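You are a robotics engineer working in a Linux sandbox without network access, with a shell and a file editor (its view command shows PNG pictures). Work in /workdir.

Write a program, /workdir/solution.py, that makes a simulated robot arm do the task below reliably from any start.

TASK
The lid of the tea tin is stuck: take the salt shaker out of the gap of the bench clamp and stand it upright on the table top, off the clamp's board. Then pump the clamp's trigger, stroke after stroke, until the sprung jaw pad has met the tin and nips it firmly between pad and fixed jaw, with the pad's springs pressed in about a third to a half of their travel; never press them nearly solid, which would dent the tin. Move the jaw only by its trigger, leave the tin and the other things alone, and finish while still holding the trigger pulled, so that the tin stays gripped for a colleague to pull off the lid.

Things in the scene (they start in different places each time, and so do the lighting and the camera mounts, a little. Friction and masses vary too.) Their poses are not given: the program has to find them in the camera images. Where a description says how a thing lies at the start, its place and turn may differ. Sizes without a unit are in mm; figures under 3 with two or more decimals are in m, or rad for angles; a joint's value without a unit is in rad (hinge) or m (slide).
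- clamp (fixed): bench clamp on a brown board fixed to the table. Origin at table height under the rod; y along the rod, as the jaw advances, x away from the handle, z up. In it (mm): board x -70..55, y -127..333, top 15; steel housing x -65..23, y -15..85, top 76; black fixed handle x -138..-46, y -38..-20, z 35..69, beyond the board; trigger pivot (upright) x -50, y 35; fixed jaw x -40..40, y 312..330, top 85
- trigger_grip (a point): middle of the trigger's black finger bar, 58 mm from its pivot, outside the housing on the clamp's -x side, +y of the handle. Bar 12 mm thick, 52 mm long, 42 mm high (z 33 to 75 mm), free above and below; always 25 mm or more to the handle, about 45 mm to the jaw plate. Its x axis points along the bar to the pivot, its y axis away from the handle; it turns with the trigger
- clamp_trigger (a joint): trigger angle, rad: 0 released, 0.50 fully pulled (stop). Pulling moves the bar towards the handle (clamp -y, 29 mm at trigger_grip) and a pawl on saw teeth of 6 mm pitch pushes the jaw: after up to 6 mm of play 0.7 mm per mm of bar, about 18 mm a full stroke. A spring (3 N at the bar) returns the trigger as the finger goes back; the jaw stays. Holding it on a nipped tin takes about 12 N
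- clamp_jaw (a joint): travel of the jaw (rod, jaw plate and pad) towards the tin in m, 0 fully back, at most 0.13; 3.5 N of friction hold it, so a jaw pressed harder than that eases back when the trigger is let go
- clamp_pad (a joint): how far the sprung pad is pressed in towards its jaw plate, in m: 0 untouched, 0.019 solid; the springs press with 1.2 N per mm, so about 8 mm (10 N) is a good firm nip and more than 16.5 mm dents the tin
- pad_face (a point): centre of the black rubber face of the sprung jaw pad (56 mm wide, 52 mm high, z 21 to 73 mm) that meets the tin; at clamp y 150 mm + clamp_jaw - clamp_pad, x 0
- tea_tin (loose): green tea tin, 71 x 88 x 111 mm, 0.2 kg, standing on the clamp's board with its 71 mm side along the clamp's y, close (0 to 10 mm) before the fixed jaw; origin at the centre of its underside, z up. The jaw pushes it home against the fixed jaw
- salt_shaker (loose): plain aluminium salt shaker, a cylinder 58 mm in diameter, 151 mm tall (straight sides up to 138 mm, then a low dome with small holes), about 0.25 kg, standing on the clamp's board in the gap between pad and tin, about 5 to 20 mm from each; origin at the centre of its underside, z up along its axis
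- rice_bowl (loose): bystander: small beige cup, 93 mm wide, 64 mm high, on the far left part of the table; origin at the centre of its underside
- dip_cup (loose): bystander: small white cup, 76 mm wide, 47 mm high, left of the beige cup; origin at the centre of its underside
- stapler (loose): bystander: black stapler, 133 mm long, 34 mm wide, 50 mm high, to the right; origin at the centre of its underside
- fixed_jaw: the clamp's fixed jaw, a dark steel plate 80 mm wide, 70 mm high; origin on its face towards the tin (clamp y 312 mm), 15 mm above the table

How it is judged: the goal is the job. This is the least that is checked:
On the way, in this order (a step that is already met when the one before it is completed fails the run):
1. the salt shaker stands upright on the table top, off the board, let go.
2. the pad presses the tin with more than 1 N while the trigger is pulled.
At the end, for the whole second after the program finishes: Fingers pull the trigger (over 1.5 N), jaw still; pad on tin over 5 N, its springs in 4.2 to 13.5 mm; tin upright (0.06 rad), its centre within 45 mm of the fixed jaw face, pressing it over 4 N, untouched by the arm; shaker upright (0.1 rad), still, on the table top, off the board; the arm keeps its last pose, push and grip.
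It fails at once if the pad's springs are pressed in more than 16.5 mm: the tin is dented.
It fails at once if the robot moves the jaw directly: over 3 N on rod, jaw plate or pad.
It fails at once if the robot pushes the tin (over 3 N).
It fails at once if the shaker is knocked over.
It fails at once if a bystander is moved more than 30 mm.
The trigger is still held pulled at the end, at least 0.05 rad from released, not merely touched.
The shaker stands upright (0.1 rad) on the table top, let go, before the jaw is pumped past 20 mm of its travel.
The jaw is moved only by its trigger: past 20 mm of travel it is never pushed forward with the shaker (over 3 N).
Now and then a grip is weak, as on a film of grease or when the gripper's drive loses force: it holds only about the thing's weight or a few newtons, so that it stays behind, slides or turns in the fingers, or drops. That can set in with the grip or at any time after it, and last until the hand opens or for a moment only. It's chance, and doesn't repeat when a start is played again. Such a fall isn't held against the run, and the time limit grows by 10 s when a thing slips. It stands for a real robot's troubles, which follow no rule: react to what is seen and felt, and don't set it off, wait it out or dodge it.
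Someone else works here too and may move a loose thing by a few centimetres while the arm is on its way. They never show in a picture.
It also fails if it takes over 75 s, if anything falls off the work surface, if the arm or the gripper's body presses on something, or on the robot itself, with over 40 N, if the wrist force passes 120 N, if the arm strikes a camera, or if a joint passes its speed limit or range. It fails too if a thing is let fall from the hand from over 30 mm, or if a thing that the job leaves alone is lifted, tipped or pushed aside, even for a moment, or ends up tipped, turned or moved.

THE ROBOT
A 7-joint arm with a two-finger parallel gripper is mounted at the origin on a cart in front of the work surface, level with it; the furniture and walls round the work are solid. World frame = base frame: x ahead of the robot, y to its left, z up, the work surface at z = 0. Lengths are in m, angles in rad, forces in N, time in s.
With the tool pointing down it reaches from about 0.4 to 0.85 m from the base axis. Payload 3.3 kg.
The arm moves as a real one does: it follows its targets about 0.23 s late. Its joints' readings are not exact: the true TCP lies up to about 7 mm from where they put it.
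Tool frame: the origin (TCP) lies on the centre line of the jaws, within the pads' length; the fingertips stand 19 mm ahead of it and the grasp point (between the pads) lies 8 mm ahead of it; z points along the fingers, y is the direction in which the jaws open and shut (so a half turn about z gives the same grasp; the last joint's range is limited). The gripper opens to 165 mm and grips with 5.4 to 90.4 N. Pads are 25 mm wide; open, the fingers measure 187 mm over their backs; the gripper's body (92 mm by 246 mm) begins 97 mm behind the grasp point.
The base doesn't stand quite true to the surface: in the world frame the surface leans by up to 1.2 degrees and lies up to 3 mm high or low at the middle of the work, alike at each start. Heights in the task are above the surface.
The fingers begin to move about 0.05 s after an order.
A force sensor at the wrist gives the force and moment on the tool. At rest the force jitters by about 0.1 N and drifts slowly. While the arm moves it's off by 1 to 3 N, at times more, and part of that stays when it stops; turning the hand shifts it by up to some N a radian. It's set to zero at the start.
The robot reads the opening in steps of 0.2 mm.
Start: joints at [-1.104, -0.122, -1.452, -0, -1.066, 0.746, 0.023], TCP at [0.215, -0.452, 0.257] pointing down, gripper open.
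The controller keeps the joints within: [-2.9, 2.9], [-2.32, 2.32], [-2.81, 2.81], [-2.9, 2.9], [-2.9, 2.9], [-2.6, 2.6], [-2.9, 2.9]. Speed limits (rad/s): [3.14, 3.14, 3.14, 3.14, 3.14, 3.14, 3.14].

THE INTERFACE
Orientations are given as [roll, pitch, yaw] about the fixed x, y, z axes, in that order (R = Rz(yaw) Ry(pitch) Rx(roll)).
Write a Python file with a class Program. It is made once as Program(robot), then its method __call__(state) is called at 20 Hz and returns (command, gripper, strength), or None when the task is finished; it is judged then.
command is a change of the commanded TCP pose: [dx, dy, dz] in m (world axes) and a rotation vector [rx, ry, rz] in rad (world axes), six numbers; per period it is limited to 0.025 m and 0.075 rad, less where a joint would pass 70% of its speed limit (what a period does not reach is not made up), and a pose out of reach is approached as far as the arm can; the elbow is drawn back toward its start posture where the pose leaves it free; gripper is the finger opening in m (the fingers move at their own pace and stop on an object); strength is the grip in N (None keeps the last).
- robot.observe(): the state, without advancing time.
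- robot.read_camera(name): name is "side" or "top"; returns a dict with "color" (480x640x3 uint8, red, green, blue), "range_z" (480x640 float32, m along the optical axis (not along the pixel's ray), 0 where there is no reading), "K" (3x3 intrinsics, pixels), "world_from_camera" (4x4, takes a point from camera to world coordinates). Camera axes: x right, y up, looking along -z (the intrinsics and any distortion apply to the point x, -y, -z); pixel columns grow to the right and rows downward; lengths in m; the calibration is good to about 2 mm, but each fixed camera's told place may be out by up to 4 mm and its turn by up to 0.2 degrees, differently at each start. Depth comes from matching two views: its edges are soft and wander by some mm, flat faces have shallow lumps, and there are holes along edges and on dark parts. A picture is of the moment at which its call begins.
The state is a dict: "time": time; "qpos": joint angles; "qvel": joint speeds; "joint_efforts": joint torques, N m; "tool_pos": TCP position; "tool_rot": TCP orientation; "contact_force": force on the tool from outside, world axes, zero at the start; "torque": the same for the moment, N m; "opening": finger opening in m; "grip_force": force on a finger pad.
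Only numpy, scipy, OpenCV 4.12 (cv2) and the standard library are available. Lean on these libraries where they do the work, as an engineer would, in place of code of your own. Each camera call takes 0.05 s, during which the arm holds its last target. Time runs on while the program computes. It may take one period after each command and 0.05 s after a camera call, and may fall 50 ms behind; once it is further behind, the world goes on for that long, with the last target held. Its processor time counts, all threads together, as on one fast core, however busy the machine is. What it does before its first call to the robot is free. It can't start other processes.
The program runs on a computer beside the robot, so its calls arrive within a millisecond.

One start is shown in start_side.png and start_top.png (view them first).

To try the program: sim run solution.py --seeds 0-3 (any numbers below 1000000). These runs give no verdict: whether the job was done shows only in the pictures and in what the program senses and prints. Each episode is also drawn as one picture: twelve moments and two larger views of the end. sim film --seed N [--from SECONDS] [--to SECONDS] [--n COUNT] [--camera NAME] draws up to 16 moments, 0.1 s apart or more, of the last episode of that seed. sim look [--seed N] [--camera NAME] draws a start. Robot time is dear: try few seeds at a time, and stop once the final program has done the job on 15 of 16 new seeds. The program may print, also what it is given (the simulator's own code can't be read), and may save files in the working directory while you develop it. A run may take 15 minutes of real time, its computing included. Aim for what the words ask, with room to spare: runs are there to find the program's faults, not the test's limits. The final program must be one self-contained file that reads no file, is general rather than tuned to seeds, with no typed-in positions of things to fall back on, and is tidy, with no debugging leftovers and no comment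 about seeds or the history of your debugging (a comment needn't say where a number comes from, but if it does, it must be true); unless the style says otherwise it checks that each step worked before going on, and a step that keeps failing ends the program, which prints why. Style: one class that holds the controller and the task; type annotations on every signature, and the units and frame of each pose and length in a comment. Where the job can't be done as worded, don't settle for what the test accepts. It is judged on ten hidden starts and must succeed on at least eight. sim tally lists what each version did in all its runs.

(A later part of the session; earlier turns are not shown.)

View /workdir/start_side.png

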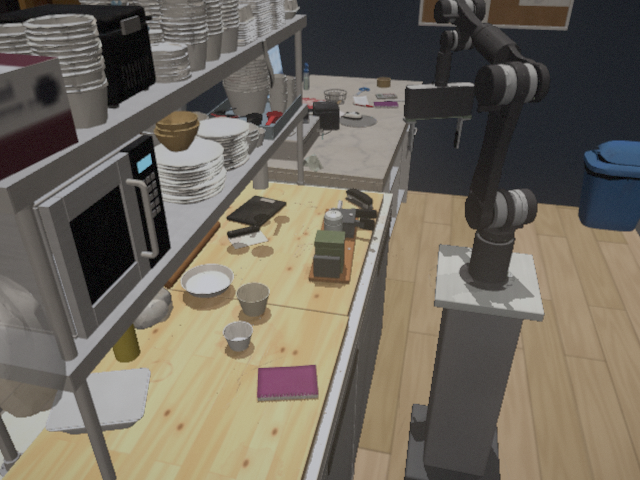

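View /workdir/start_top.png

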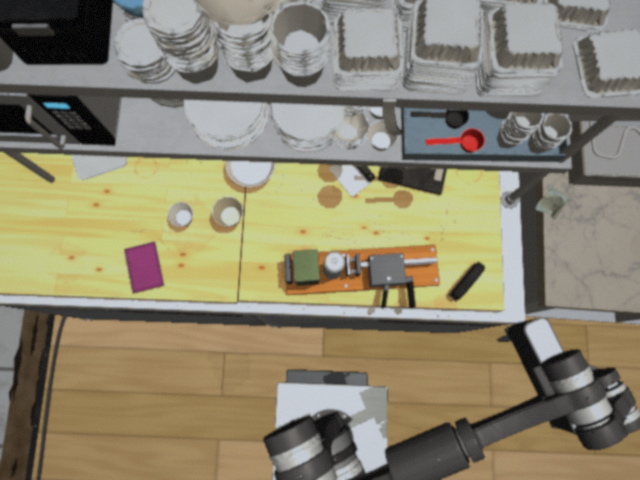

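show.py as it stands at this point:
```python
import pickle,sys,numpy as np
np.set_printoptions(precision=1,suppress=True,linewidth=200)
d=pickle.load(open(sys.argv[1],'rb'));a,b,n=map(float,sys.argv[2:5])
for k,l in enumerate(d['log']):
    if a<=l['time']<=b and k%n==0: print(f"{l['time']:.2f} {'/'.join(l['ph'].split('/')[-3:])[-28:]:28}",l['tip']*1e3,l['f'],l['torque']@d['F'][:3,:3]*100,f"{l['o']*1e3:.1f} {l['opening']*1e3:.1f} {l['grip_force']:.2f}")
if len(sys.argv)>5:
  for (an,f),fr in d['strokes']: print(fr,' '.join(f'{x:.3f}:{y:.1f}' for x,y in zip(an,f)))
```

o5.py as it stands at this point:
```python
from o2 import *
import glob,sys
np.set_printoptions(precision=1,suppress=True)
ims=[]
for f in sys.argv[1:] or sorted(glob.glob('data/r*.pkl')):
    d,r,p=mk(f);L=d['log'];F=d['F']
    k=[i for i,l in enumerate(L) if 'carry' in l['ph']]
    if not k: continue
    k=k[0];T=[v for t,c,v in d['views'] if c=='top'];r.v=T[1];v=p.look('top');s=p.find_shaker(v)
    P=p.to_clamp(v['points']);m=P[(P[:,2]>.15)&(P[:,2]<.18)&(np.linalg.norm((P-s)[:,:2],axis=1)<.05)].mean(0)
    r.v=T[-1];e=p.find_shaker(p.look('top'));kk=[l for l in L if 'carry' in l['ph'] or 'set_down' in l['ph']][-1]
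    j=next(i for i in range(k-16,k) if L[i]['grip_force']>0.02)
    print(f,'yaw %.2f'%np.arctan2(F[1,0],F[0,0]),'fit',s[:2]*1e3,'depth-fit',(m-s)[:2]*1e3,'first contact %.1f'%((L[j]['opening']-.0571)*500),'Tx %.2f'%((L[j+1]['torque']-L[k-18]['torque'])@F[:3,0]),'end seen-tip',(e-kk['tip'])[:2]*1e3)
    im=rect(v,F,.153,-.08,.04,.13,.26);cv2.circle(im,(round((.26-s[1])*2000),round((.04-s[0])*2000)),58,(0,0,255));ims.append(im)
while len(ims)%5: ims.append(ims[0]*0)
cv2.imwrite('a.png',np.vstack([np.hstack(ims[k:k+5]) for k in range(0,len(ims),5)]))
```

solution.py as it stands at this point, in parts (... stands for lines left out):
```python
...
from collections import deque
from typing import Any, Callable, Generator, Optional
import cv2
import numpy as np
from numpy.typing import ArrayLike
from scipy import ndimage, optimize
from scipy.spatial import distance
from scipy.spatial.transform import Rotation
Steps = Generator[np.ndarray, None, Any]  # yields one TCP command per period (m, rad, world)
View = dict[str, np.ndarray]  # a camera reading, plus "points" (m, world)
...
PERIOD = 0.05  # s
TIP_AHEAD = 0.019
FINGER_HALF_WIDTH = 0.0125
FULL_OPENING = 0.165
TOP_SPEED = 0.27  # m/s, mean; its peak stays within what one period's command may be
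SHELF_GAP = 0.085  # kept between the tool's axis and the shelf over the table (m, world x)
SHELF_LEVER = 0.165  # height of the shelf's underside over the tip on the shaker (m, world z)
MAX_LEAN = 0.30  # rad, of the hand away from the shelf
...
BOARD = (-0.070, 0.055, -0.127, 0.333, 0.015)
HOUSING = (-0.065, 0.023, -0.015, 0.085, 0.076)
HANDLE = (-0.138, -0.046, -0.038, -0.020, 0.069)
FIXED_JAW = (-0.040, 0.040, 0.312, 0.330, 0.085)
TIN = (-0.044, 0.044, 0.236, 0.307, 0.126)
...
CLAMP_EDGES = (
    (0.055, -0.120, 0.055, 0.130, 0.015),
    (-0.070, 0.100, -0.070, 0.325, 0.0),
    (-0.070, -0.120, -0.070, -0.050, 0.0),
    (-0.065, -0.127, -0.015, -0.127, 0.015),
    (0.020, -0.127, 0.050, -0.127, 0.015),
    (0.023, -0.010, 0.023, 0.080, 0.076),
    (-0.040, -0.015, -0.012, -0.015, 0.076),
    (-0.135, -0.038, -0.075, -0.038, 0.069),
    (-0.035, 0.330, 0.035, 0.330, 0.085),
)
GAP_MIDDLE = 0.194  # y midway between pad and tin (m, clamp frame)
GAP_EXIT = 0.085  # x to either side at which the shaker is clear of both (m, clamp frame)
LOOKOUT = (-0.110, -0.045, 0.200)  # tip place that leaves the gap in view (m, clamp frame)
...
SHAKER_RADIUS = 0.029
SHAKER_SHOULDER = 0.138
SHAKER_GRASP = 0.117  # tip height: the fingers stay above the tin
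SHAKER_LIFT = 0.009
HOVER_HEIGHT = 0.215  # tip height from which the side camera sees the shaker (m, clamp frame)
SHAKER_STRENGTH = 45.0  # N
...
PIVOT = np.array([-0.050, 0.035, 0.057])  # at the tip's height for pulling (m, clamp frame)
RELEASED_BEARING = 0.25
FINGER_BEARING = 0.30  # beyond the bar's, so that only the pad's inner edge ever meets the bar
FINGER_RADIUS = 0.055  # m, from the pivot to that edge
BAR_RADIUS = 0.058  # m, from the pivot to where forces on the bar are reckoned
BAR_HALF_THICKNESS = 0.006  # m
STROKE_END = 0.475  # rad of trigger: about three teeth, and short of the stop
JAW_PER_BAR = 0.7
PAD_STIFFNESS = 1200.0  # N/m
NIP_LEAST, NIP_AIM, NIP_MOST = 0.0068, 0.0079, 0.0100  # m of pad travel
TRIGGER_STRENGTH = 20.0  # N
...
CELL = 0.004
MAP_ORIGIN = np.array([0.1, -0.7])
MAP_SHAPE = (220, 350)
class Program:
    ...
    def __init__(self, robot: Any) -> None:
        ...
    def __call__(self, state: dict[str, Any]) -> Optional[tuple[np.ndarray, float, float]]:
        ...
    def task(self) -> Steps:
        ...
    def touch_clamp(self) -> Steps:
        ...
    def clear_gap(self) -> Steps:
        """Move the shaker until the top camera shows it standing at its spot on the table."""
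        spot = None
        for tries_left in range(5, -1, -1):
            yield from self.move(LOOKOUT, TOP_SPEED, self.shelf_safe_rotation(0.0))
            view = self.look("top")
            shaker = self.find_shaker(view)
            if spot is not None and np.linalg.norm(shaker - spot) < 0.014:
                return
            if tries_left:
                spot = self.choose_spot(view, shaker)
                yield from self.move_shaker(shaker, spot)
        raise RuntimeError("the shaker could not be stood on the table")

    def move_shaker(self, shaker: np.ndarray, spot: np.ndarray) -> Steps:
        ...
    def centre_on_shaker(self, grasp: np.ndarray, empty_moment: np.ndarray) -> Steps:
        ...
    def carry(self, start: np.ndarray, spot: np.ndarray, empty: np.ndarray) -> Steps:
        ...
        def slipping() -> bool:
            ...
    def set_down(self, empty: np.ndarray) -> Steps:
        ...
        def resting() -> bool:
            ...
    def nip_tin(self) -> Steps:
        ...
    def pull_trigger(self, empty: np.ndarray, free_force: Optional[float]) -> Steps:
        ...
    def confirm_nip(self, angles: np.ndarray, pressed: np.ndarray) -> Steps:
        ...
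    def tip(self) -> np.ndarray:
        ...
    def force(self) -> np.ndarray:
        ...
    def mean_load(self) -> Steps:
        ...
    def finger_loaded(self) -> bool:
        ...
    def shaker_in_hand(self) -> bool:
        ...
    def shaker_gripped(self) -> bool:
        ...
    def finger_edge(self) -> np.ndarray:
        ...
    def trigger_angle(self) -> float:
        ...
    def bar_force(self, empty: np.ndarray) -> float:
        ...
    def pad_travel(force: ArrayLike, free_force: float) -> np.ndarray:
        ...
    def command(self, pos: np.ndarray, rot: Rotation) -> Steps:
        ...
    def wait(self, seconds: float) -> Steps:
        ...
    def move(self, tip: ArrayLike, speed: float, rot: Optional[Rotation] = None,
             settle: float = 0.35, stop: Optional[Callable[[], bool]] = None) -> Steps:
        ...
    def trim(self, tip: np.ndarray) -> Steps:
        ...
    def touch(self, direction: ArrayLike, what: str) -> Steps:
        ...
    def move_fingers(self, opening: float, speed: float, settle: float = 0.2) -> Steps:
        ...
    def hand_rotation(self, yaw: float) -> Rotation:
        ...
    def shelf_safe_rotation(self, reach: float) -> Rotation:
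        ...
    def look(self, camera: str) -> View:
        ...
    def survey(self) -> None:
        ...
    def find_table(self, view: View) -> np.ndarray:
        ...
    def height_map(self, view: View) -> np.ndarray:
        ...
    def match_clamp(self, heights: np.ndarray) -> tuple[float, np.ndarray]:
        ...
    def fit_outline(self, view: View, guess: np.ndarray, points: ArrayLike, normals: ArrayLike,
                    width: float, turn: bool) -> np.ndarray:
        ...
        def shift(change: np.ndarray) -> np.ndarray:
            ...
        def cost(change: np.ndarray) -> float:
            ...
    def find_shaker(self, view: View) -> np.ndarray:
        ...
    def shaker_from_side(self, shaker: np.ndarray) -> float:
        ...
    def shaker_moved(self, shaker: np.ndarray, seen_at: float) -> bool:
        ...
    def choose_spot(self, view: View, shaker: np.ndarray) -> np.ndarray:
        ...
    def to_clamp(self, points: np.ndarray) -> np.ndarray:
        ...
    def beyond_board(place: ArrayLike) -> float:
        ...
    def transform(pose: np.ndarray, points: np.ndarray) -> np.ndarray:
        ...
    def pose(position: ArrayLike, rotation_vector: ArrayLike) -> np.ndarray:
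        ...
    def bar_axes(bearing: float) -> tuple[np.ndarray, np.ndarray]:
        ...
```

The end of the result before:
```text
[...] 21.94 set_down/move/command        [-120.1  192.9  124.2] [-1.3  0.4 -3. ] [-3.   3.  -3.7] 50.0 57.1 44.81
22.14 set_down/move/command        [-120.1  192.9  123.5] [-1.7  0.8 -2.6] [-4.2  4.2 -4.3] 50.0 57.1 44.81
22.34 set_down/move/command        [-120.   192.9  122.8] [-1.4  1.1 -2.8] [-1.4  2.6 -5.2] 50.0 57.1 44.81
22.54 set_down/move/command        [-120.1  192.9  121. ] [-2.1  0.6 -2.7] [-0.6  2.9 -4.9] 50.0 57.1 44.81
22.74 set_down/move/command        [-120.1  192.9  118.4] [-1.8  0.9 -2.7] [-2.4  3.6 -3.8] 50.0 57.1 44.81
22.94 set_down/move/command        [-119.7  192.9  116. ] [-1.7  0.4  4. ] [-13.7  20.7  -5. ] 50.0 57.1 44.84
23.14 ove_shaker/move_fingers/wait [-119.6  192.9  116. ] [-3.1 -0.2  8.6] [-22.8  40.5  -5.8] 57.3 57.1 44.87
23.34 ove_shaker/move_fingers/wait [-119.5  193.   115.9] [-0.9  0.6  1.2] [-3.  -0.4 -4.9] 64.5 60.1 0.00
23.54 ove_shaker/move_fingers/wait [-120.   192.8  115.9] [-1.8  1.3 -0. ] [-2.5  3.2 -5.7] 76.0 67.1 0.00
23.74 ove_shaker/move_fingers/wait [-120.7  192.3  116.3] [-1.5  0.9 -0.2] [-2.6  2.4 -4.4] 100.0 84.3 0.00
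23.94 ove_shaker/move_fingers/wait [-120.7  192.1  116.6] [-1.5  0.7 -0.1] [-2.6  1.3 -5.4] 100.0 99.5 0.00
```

```bash
cd /workdir; python3 show.py data/r9986093041.pkl 16.6 19.2 2; python3 show.py data/r9971456667.pkl 15.8 24.5 4; python3 o5.py data/r9971456667.pkl data/r9982072935.pkl; python3 chk.py out5.txt >/dev/null
```

View /workdir/a.png

```text
16.64 shaker/centre_on_shaker/wait [ -8.1 185.5 131.9] [-0.6  0.4  0. ] [ 8.5 25.3 -0.1] 68.5 71.8 0.00
16.74 shaker/centre_on_shaker/wait [ -8.1 185.5 131.8] [-0.4  0.1 -0.1] [ 9.3 25.4  1.8] 66.0 69.2 0.00
16.84 tre_on_shaker/mean_load/wait [ -7.9 185.6 131.9] [0.1 1.1 0.2] [28.5 18.8 -0.9] 66.0 66.6 0.38
16.94 tre_on_shaker/mean_load/wait [ -7.9 185.6 131.9] [-0.3  1.4  0.3] [27.9 21.   1.7] 66.0 66.0 0.33
17.04 ker/centre_on_shaker/command [ -7.8 185.6 131.9] [-0.3  1.   0.5] [27.6 18.6  3. ] 66.0 66.0 0.36
17.14 shaker/centre_on_shaker/wait [ -7.8 185.9 131.9] [-0.1  0.7 -0.7] [18.4 20.3 -0. ] 66.0 66.0 0.24
17.24 shaker/centre_on_shaker/wait [ -7.4 187.7 131.8] [-0.4  0.4 -0.8] [14.3 23.9  0.5] 66.0 66.0 0.00
17.34 shaker/centre_on_shaker/wait [ -6.9 189.1 131.8] [-0.5  0.2 -0.3] [ 9.7 24.3  1.9] 66.0 66.0 0.00
17.44 ove_shaker/move_fingers/wait [ -6.7 189.7 131.8] [-0.7  0.4 -0.2] [ 8.5 27.8  0.8] 62.0 66.0 0.00
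17.54 ove_shaker/move_fingers/wait [ -6.6 190.  131.8] [-0.6  0.3 -0.2] [ 8.6 25.3  0.4] 58.0 62.9 0.00
17.64 ove_shaker/move_fingers/wait [ -6.5 190.1 131.8] [-0.4  0.3 -0.2] [10.4 24.2 -0.1] 54.0 59.1 0.00
17.74 ove_shaker/move_fingers/wait [ -6.5 190.2 131.8] [-0.4  0.8  0.1] [14.8 24.5  1.7] 50.0 56.9 44.92
17.84 ove_shaker/move_fingers/wait [ -6.5 190.2 131.8] [-0.4  0.5  0.4] [12.2 25.6  0.3] 50.0 56.9 44.92
17.94 ove_shaker/move_fingers/wait [ -6.4 190.2 131.8] [-0.4  0.2  0.1] [11.2 23.3  0.8] 50.0 57.3 5.51
18.04 ove_shaker/move_fingers/wait [ -6.4 190.2 131.8] [-0.4  0.1  0.1] [10.5 24.7  0.1] 53.6 57.3 4.83
18.14 ove_shaker/move_fingers/wait [ -6.4 190.2 131.8] [-0.3  0.1 -0.1] [17.7 21.1  0. ] 57.3 56.9 45.00
18.24 ove_shaker/move_fingers/wait [ -6.4 190.2 131.8] [-0.2  0.1 -0.2] [ 9.9 23.6  0.3] 60.9 57.3 4.66
18.34 ove_shaker/move_fingers/wait [ -6.5 190.2 131.8] [-0.2  0.3 -0.1] [12.4 26.  -0.1] 64.5 60.1 0.00
18.44 ove_shaker/move_fingers/wait [ -6.5 190.2 131.8] [-0.4  0.5 -0.1] [ 9.8 24.6  1.1] 68.2 63.6 0.00
18.54 ove_shaker/move_fingers/wait [ -6.5 190.2 131.8] [-0.4  0.2 -0.1] [10.2 27.9  0.5] 76.0 67.1 0.00
18.64 ove_shaker/move_fingers/wait [ -6.5 190.2 131.8] [-0.4  0.1 -0.1] [10.  26.3  0.2] 88.0 73.1 0.00
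18.74 ove_shaker/move_fingers/wait [ -6.4 190.2 131.8] [-0.3  0.2 -0.2] [ 8.9 25.2  1. ] 100.0 84.3 0.00
18.84 ove_shaker/move_fingers/wait [ -6.4 190.2 131.8] [-0.4  0.3 -0.1] [ 9.7 26.7  0.8] 100.0 96.2 0.00
18.94 ove_shaker/move_fingers/wait [ -6.4 190.2 131.8] [-0.2  0.1  0. ] [10.7 27.4  2.6] 100.0 99.5 0.00
19.04 move_shaker/move/command     [ -6.4 190.2 131.8] [-0.3  0.2 -0.1] [10.1 27.   0.4] 100.0 99.9 0.00
19.14 move_shaker/move/command     [ -6.8 190.3 131.7] [ 0.   0.  -0.9] [ 8.3 22.7  0.2] 100.0 100.1 0.00
15.93 shaker/centre_on_shaker/wait [-19.6 193.4 131.9] [ 0.1 -0.6  0.3] [-9.4 33.4 -0.9] 63.5 66.6 0.00
16.13 tre_on_shaker/mean_load/wait [-19.4 193.6 131.9] [-0.4  0.3  1. ] [16.8 33.1  3.5] 61.0 61.8 0.45
16.33 ker/centre_on_shaker/command [-19.4 193.7 131.9] [-0.4  0.7  1.5] [19.6 32.4  4. ] 61.0 61.0 0.49
16.53 shaker/centre_on_shaker/wait [-19.8 194.7 131.8] [ 0.1 -0.2 -0.1] [-7.  34.1 -0. ] 61.0 61.0 0.00
16.73 ove_shaker/move_fingers/wait [-20.1 195.5 131.8] [-0.  -0.3  0.3] [-7.5 33.  -0.4] 57.3 61.0 0.00
16.93 ove_shaker/move_fingers/wait [-20.1 195.8 131.8] [-0.2 -0.1  0.8] [-1.1 33.5  0.1] 50.0 56.9 44.96
17.13 ove_shaker/move_fingers/wait [-20.1 195.8 131.8] [-0.2 -0.4  0.4] [-7.8 30.9 -1.8] 50.0 56.9 44.96
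17.33 carry/move/command           [-20.1 195.8 131.8] [-0.2 -0.2  0.8] [-2.9 26.6  0.1] 50.0 56.9 44.96
17.53 carry/move/command           [-22.3 195.3 132.8] [-0.9 -0.5 -3.4] [-13.9  54.7  -0.2] 50.0 56.9 44.97
17.73 carry/move/command           [-21.1 195.7 138.9] [ 0.8  0.3 -2.1] [-8.4 44.8 -0.7] 50.0 56.9 44.97
17.93 carry/move/command           [-20.7 195.3 141.3] [ 0.2 -0.3 -2.6] [-8.  46.3  1.5] 50.0 56.9 44.97
18.13 move_shaker/carry/wait       [-20.5 193.7 142. ] [ 0.1 -0.5 -2.7] [-9.7 45.2 -0. ] 50.0 56.9 44.97
18.33 carry/mean_load/wait         [-20.4 193.4 142.2] [-0.2 -0.2 -2.9] [-7.9 47.3 -1.7] 50.0 56.9 44.97
18.53 carry/move/command           [-20.4 193.4 142.2] [ 0.2 -0.3 -3.1] [-8.4 47.5 -0.1] 50.0 56.9 44.97
18.73 carry/move/command           [-20.1 193.5 142.9] [-0.2 -0.6 -2.7] [-8.8 50.4  0.3] 50.0 56.9 44.97
18.93 carry/move/command           [-16.2 193.4 143. ] [ 0.2 -1.1 -3.7] [-9.3 49.6 -1.5] 50.0 56.9 44.97
19.13 carry/move/command           [ -6.6 193.5 142.6] [-0.1 -0.6 -3.2] [-9.6 49.7  0.3] 50.0 56.9 44.97
19.33 carry/move/command           [  7.  193.5 142.3] [ 0.1 -0.7 -3.2] [-10.7  49.1  -0.4] 50.0 56.9 44.97
19.53 carry/move/command           [ 23.6 193.6 142.3] [ 0.4 -1.6 -3.1] [-8.3 47.3 -1.3] 50.0 56.9 44.97
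19.73 carry/move/command           [ 41.9 193.6 142.3] [ 0.1 -0.3 -2.9] [-10.4  48.7  -0.9] 50.0 56.9 44.97
19.93 carry/move/command           [ 60.1 193.6 142.3] [-0.1  0.4 -2.2] [-9.1 44.8 -0.7] 50.0 56.9 44.97
20.13 carry/move/command           [ 76.6 193.5 142.3] [ 0.4 -0.1 -3.7] [-9.1 44.6  0.3] 50.0 56.9 44.97
20.33 carry/move/command           [ 89.8 193.5 142.3] [ 0.3  0.4 -2.6] [-9.7 43.5 -1.3] 50.0 56.9 44.97
20.53 carry/move/command           [ 98.6 193.5 142.2] [ 0.5 -1.  -3.3] [-9.3 44.2 -0. ] 50.0 56.9 44.97
20.73 move_shaker/carry/wait       [102.2 193.5 142.2] [-0.3 -0.3 -2.9] [-8.9 46.8 -1.4] 50.0 56.9 44.97
20.93 set_down/move/command        [103.  193.6 142.2] [-0.1 -0.6 -2.7] [-7.7 45.8 -0.6] 50.0 56.9 44.97
21.13 set_down/move/command        [103.1 193.5 142. ] [-0.  -0.4 -2.8] [-10.3  49.1  -0.1] 50.0 56.9 44.97
21.33 set_down/move/command        [104.5 193.7 137. ] [-0.4 -0.7 -2.2] [-9.8 42.5 -2.4] 50.0 56.9 44.97
21.53 set_down/move/command        [102.4 193.1 126.7] [ 0.2 -0.3 -3.5] [-8.6 49.5  0. ] 50.0 56.9 44.97
21.73 set_down/move/command        [102.4 193.1 124. ] [ 0.  -0.3 -2.7] [-9.7 47.9 -1.3] 50.0 56.9 44.97
21.93 set_down/move/command        [102.5 193.1 123.5] [ 0.1 -0.7 -3. ] [-10.6  45.1   1.1] 50.0 56.9 44.97
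22.13 set_down/move/command        [102.4 193.1 122.8] [ 0.4 -0.3 -2.7] [-10.4  45.8   0.6] 50.0 56.9 44.97
22.33 set_down/move/command        [102.3 193.1 121.1] [ 0.2 -0.6 -2.7] [-8.6 46.1 -0.1] 50.0 56.9 44.97
22.53 set_down/move/command        [102.3 193.  118.4] [ 0.1 -0.9 -2.8] [-10.3  46.9  -0.2] 50.0 56.9 44.97
22.73 ove_shaker/move_fingers/wait [103.4 193.2 117.4] [-2.3 -0.7  7.4] [-10.   64.2  -1.2] 51.8 56.9 45.00
22.93 ove_shaker/move_fingers/wait [103.6 193.2 117.3] [-0.8 -0.5  3.3] [-8.4 45.9 -2.7] 59.1 56.9 44.98
23.13 ove_shaker/move_fingers/wait [102.2 192.8 116.8] [-0.2 -0.9 -0.3] [-9.  33.2 -1. ] 66.4 61.8 0.00
23.33 ove_shaker/move_fingers/wait [101.7 192.5 117. ] [ 0.2 -0.5  0. ] [-9.3 33.1 -0.5] 82.0 69.0 0.00
23.53 ove_shaker/move_fingers/wait [102.  192.5 117.8] [-0.  -0.4 -0.2] [-9.3 32.2  0.5] 100.0 90.2 0.00
23.73 move_shaker/move/command     [102.1 192.6 118.1] [ 0.3 -0.4 -0.2] [-7.3 31.8  1.1] 100.0 99.9 0.00
23.93 move_shaker/move/command     [101.6 192.5 119.8] [ 0.  -0.6 -1.4] [-7.3 35.5 -0.3] 100.0 100.1 0.00
24.13 move_shaker/move/command     [101.8 192.4 144. ] [-1.4  0.1 -1.1] [-7.5 33.6 -0.3] 100.0 100.1 0.00
24.33 move_shaker/move/command     [103.1 192.4 182.3] [-0.4 -0.3  2.3] [-8.6 29.5 -0.4] 100.0 100.1 0.00
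data/r9971456667.pkl yaw -0.13 fit [-19.5 193.5] depth-fit [ 0.  -2.2] first contact 2.0 Tx -0.09 end seen-tip [-1.3 -7.1]
data/r9982072935.pkl yaw -0.19 fit [-12.2 195.6] depth-fit [-1.1 -1.5] first contact 0.1 Tx 0.01 end seen-tip [ 0.8 -1.7]
```

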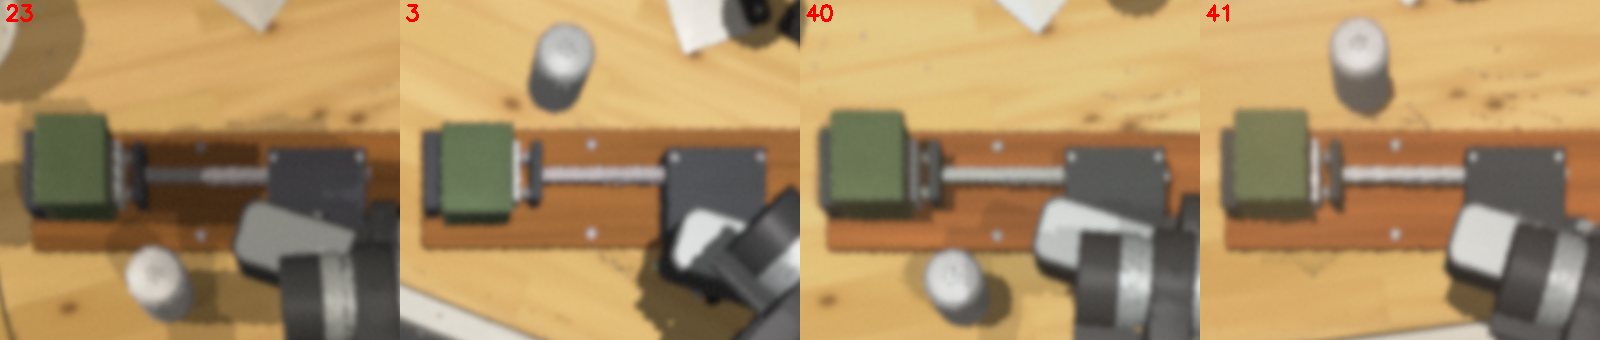

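```bash
cd /workdir; sed -i 's/np.linalg.norm(shaker - spot) < 0.014/np.linalg.norm(shaker - spot) < 0.016/' solution.py; sim run solution.py --seeds 1000-1007
```

```text
seed 1000: ran (47.06 s, 0.16 s of it while the program computed)
  peaks (forces smoothed over 0.04 s; joint_speed as a share of its limit): {'wrist_N': 18.19, 'joint_speed': 0.38}
  printed:
    Tin nipped on stroke 7, springs in about 8.2 mm.
seed 1001: ran (46.0 s, 0.2 s of it while the program computed)
  peaks (forces smoothed over 0.04 s; joint_speed as a share of its limit): {'wrist_N': 17.32, 'joint_speed': 0.23}
  printed:
    Tin nipped on stroke 6, springs in about 8.1 mm.
seed 1002: ran (44.69 s, 0.19 s of it while the program computed)
  peaks (forces smoothed over 0.04 s; joint_speed as a share of its limit): {'wrist_N': 17.81, 'joint_speed': 0.29}
  printed:
    Tin nipped on stroke 6, springs in about 8.2 mm.
seed 1003: ran (46.58 s, 0.13 s of it while the program computed)
  peaks (forces smoothed over 0.04 s; joint_speed as a share of its limit): {'wrist_N': 16.14, 'joint_speed': 0.29}
  printed:
    Tin nipped on stroke 7, springs in about 8.2 mm.
seed 1004: ran (43.26 s, 0.11 s of it while the program computed)
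  peaks (forces smoothed over 0.04 s; joint_speed as a share of its limit): {'wrist_N': 18.1, 'joint_speed': 0.25}
  printed:
    Tin nipped on stroke 6, springs in about 8.2 mm.
seed 1005: ran (45.58 s, 0.18 s of it while the program computed)
  peaks (forces smoothed over 0.04 s; joint_speed as a share of its limit): {'wrist_N': 15.8, 'joint_speed': 0.26}
  printed:
    Tin nipped on stroke 6, springs in about 8.1 mm.
seed 1006: ran (47.92 s, 0.17 s of it while the program computed)
  peaks (forces smoothed over 0.04 s; joint_speed as a share of its limit): {'wrist_N': 15.6, 'joint_speed': 0.28}
  printed:
    Tin nipped on stroke 7, springs in about 8.2 mm.
seed 1007: ran (45.32 s, 0.17 s of it while the program computed)
  peaks (forces smoothed over 0.04 s; joint_speed as a share of its limit): {'wrist_N': 15.55, 'joint_speed': 0.3}
  printed:
    Tin nipped on stroke 6, springs in about 8.2 mm.
seed 1000 drawn, picture: /workdir/pics/film_42_1000.png
seed 1001 drawn, picture: /workdir/pics/film_42_1001.png
seed 1002 drawn, picture: /workdir/pics/film_42_1002.png
seed 1003 drawn, picture: /workdir/pics/film_42_1003.png
seed 1004 drawn, picture: /workdir/pics/film_42_1004.png
seed 1005 drawn, picture: /workdir/pics/film_42_1005.png
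seed 1006 drawn, picture: /workdir/pics/film_42_1006.png
seed 1007 drawn, picture: /workdir/pics/film_42_1007.png
8 run
```

```bash
cd /workdir; sim run solution.py --seeds 1008-1015 | grep -v drawn; sim tally; python3 - <<'E'
import cv2,glob,numpy as np
for n,r in(('a',range(1000,1008)),('b',range(1008,1016))):
    ims=[]
    for s in r:
        i=cv2.imread(glob.glob(f'pics/film_*_{s}.png')[0]);i=np.hstack([i[800:1010,130:500],i[810:1020,770:1010]]);i=cv2.resize(i,None,fx=1.4,fy=1.4,interpolation=cv2.INTER_CUBIC);cv2.putText(i,str(s),(5,25),0,.8,(0,0,255),2);ims.append(i)
    cv2.imwrite(n+'.png',np.vstack([np.hstack(ims[k:k+2]) for k in range(0,8,2)]))
E
```

View /workdir/a.png

View /workdir/b.png

```text
seed 1008: ran (46.53 s, 0.13 s of it while the program computed)
  peaks (forces smoothed over 0.04 s; joint_speed as a share of its limit): {'wrist_N': 15.79, 'joint_speed': 0.24}
  printed:
    Tin nipped on stroke 7, springs in about 8.1 mm.
seed 1009: ran (53.58 s, 0.17 s of it while the program computed)
  peaks (forces smoothed over 0.04 s; joint_speed as a share of its limit): {'wrist_N': 18.45, 'joint_speed': 0.3}
  printed:
    No firm grip on the shaker; letting go to try again.
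    Tin nipped on stroke 6, springs in about 8.1 mm.
seed 1010: ran (61.99 s, 0.24 s of it while the program computed)
  peaks (forces smoothed over 0.04 s; joint_speed as a share of its limit): {'wrist_N': 17.15, 'joint_speed': 0.27}
  printed:
    No firm grip on the shaker; letting go to try again.
    No firm grip on the shaker; letting go to try again.
    Tin nipped on stroke 6, springs in about 8.3 mm.
seed 1011: ran (52.86 s, 0.21 s of it while the program computed)
  peaks (forces smoothed over 0.04 s; joint_speed as a share of its limit): {'wrist_N': 18.11, 'joint_speed': 0.33}
  printed:
    No firm grip on the shaker; letting go to try again.
    Tin nipped on stroke 6, springs in about 8.2 mm.
seed 1012: ran (43.2 s, 0.15 s of it while the program computed)
  peaks (forces smoothed over 0.04 s; joint_speed as a share of its limit): {'wrist_N': 16.88, 'joint_speed': 0.4}
  printed:
    Tin nipped on stroke 6, springs in about 8.1 mm.
seed 1013: ran (44.18 s, 0.18 s of it while the program computed)
  peaks (forces smoothed over 0.04 s; joint_speed as a share of its limit): {'wrist_N': 17.97, 'joint_speed': 0.23}
  printed:
    Tin nipped on stroke 6, springs in about 8.2 mm.
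seed 1014: ran (45.5 s, 0.1 s of it while the program computed)
  peaks (forces smoothed over 0.04 s; joint_speed as a share of its limit): {'wrist_N': 17.41, 'joint_speed': 0.24}
  printed:
    Tin nipped on stroke 6, springs in about 8.2 mm.
seed 1015: ran (45.68 s, 0.17 s of it while the program computed)
  peaks (forces smoothed over 0.04 s; joint_speed as a share of its limit): {'wrist_N': 15.63, 'joint_speed': 0.24}
  printed:
    Tin nipped on stroke 6, springs in about 8.2 mm.
8 run
version 1, grab.py: 6 runs, on seeds 0-5; peak wrist force 0 N, highest fall 0 mm, largest shift of a thing to be left alone 0 mm
version 2, probe.py: 1 runs, on seeds 0; peak wrist force 17 N, highest fall 0 mm, largest shift of a thing to be left alone 0 mm
version 3, dev.py: 20 runs, on seeds 0,2-3,18-28,40-41; peak wrist force 19 N, highest fall 0 mm, largest shift of a thing to be left alone 0 mm
version 4, fault.py: 2 runs, on seeds 3-4; peak wrist force 20 N, highest fall 16 mm, largest shift of a thing to be left alone 0 mm
version 5, short.py: 5 runs, on seeds 1,3,20,23-24; peak wrist force 16 N, highest fall 0 mm, largest shift of a thing to be left alone 0 mm
version 6, solution.py as it stands: 16 runs, on seeds 1000-1015; peak wrist force 18 N, highest fall 0 mm, largest shift of a thing to be left alone 1 mm
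```

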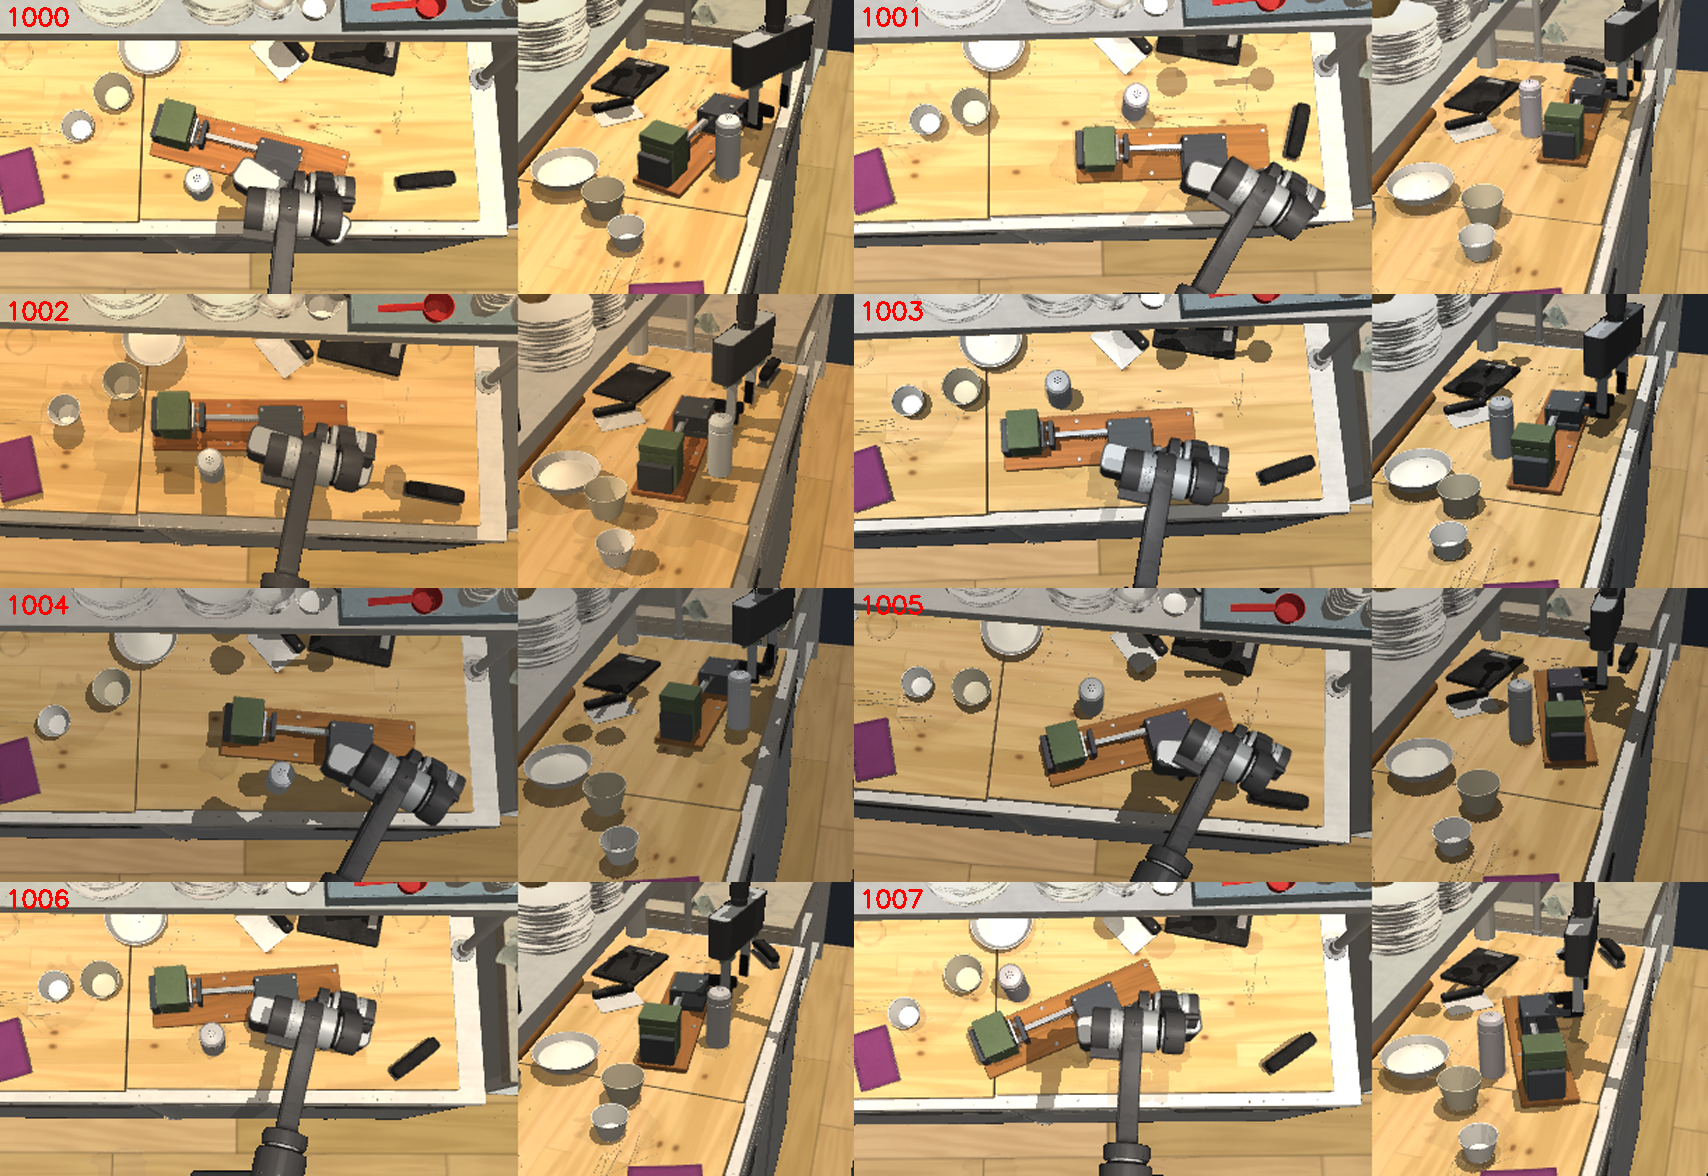

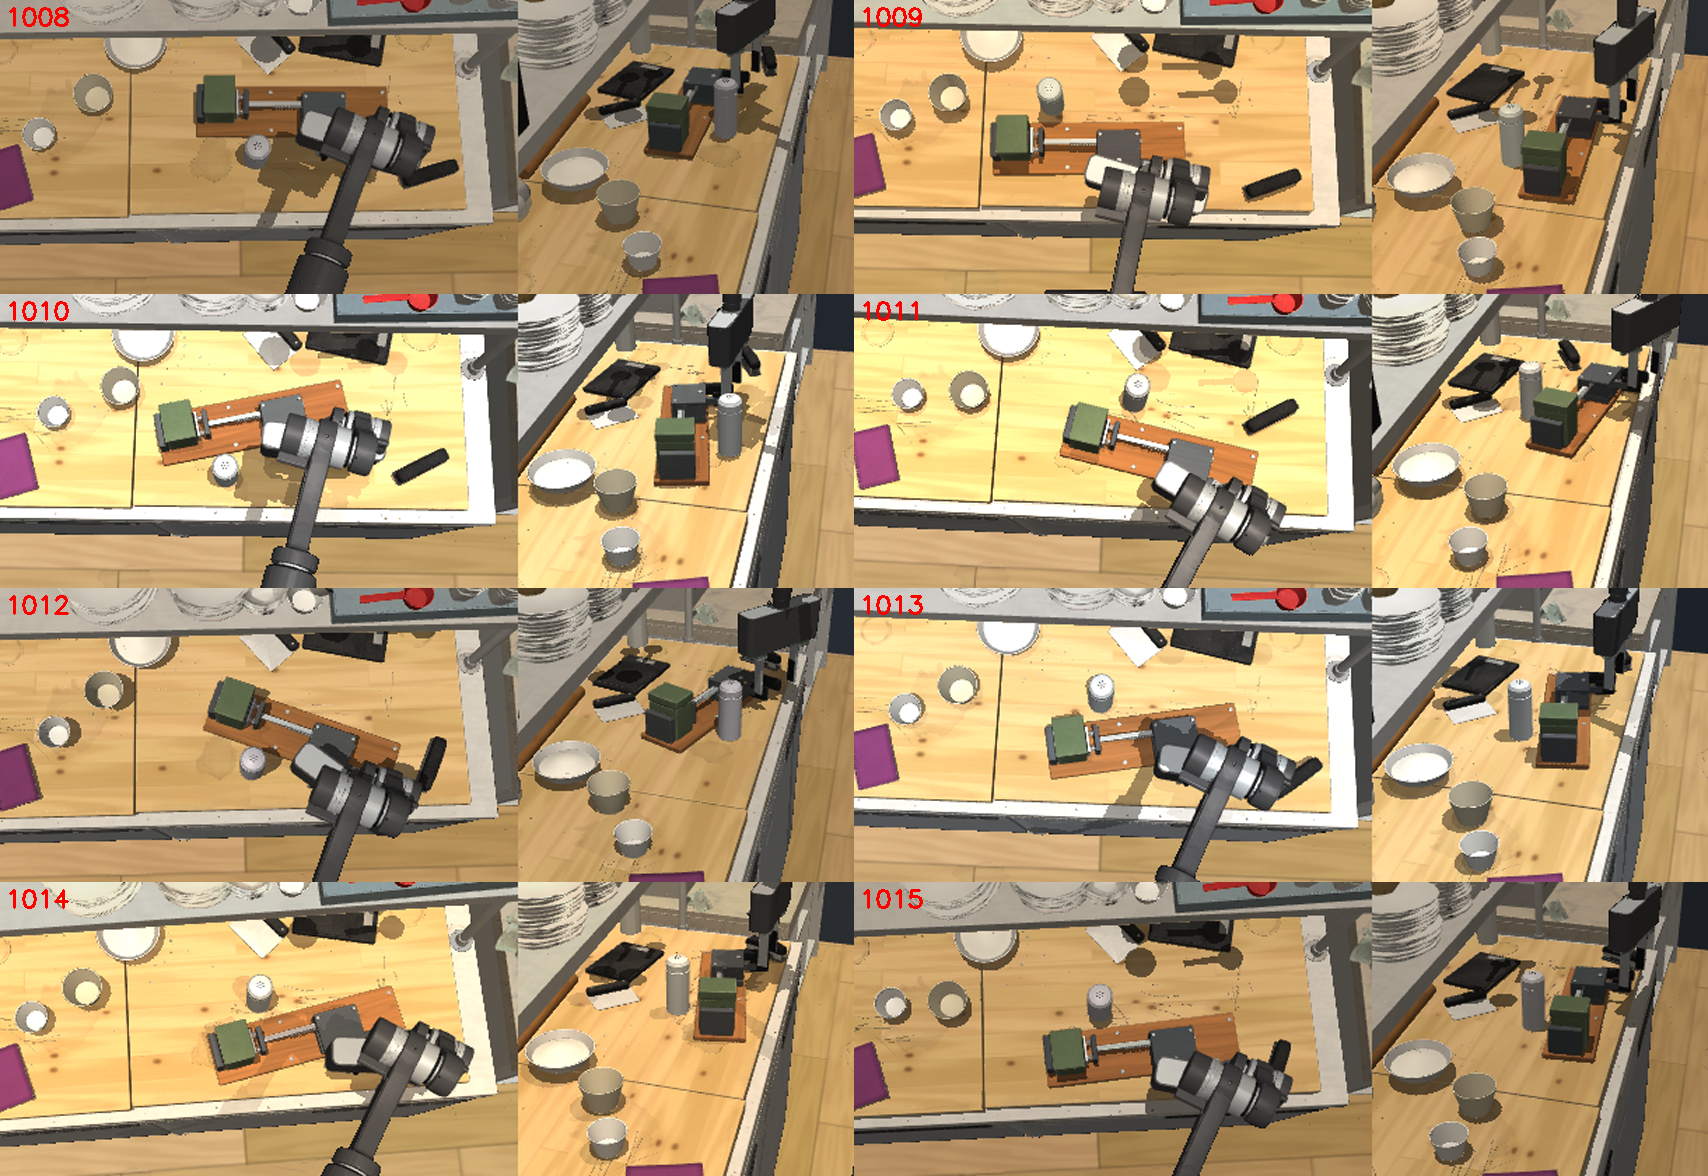

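```bash
cd /workdir; f=$(sim film --seed 1007 --from 20 --to 28 --n 12 --camera side | grep -o '/workdir.*png'); cp $f a.png; python3 - <<'E'
import cv2,glob,numpy as np
i=cv2.imread(glob.glob('pics/film_42_1007.png')[0])
cv2.imwrite('b.png',cv2.resize(np.hstack([i[820:940,160:320],i[870:990,770:930]]),None,fx=5,fy=5,interpolation=cv2.INTER_CUBIC))
E
grep -nE "open\(|pickle|seed" solution.py; mkdir -p dev; mv grab.py viz.py v2.py v3.py p1.py probe.py off.py o?.py show.py chk.py ed.py dev.py fault.py short.py out?.txt c.png data dev/; ls
```

View /workdir/a.png

View /workdir/b.png

```text
a.png
b.png
dev
pics
solution.py
start_side.png
start_top.png
```

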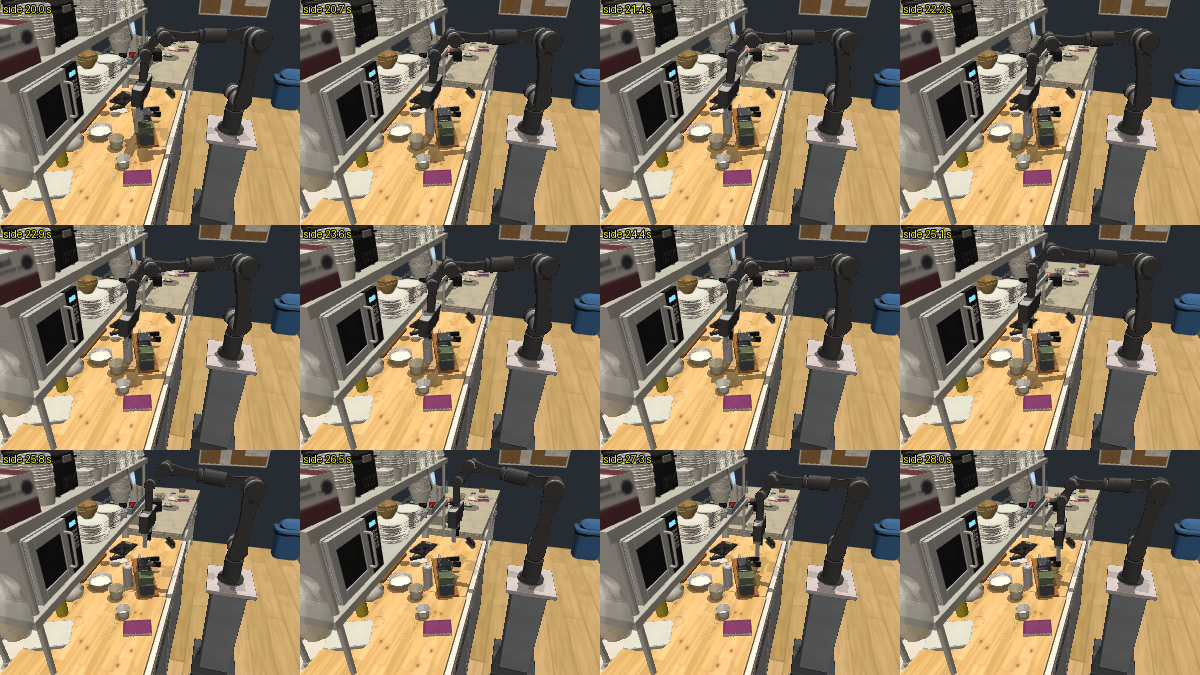

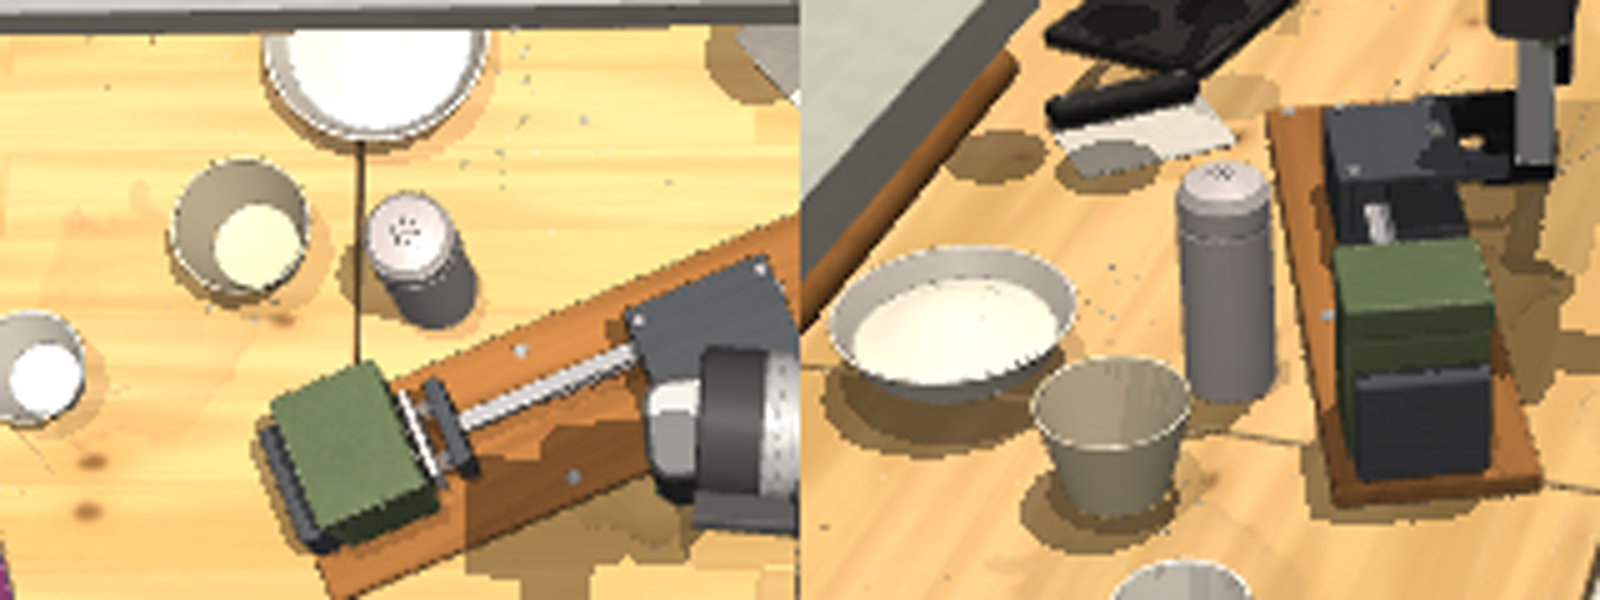

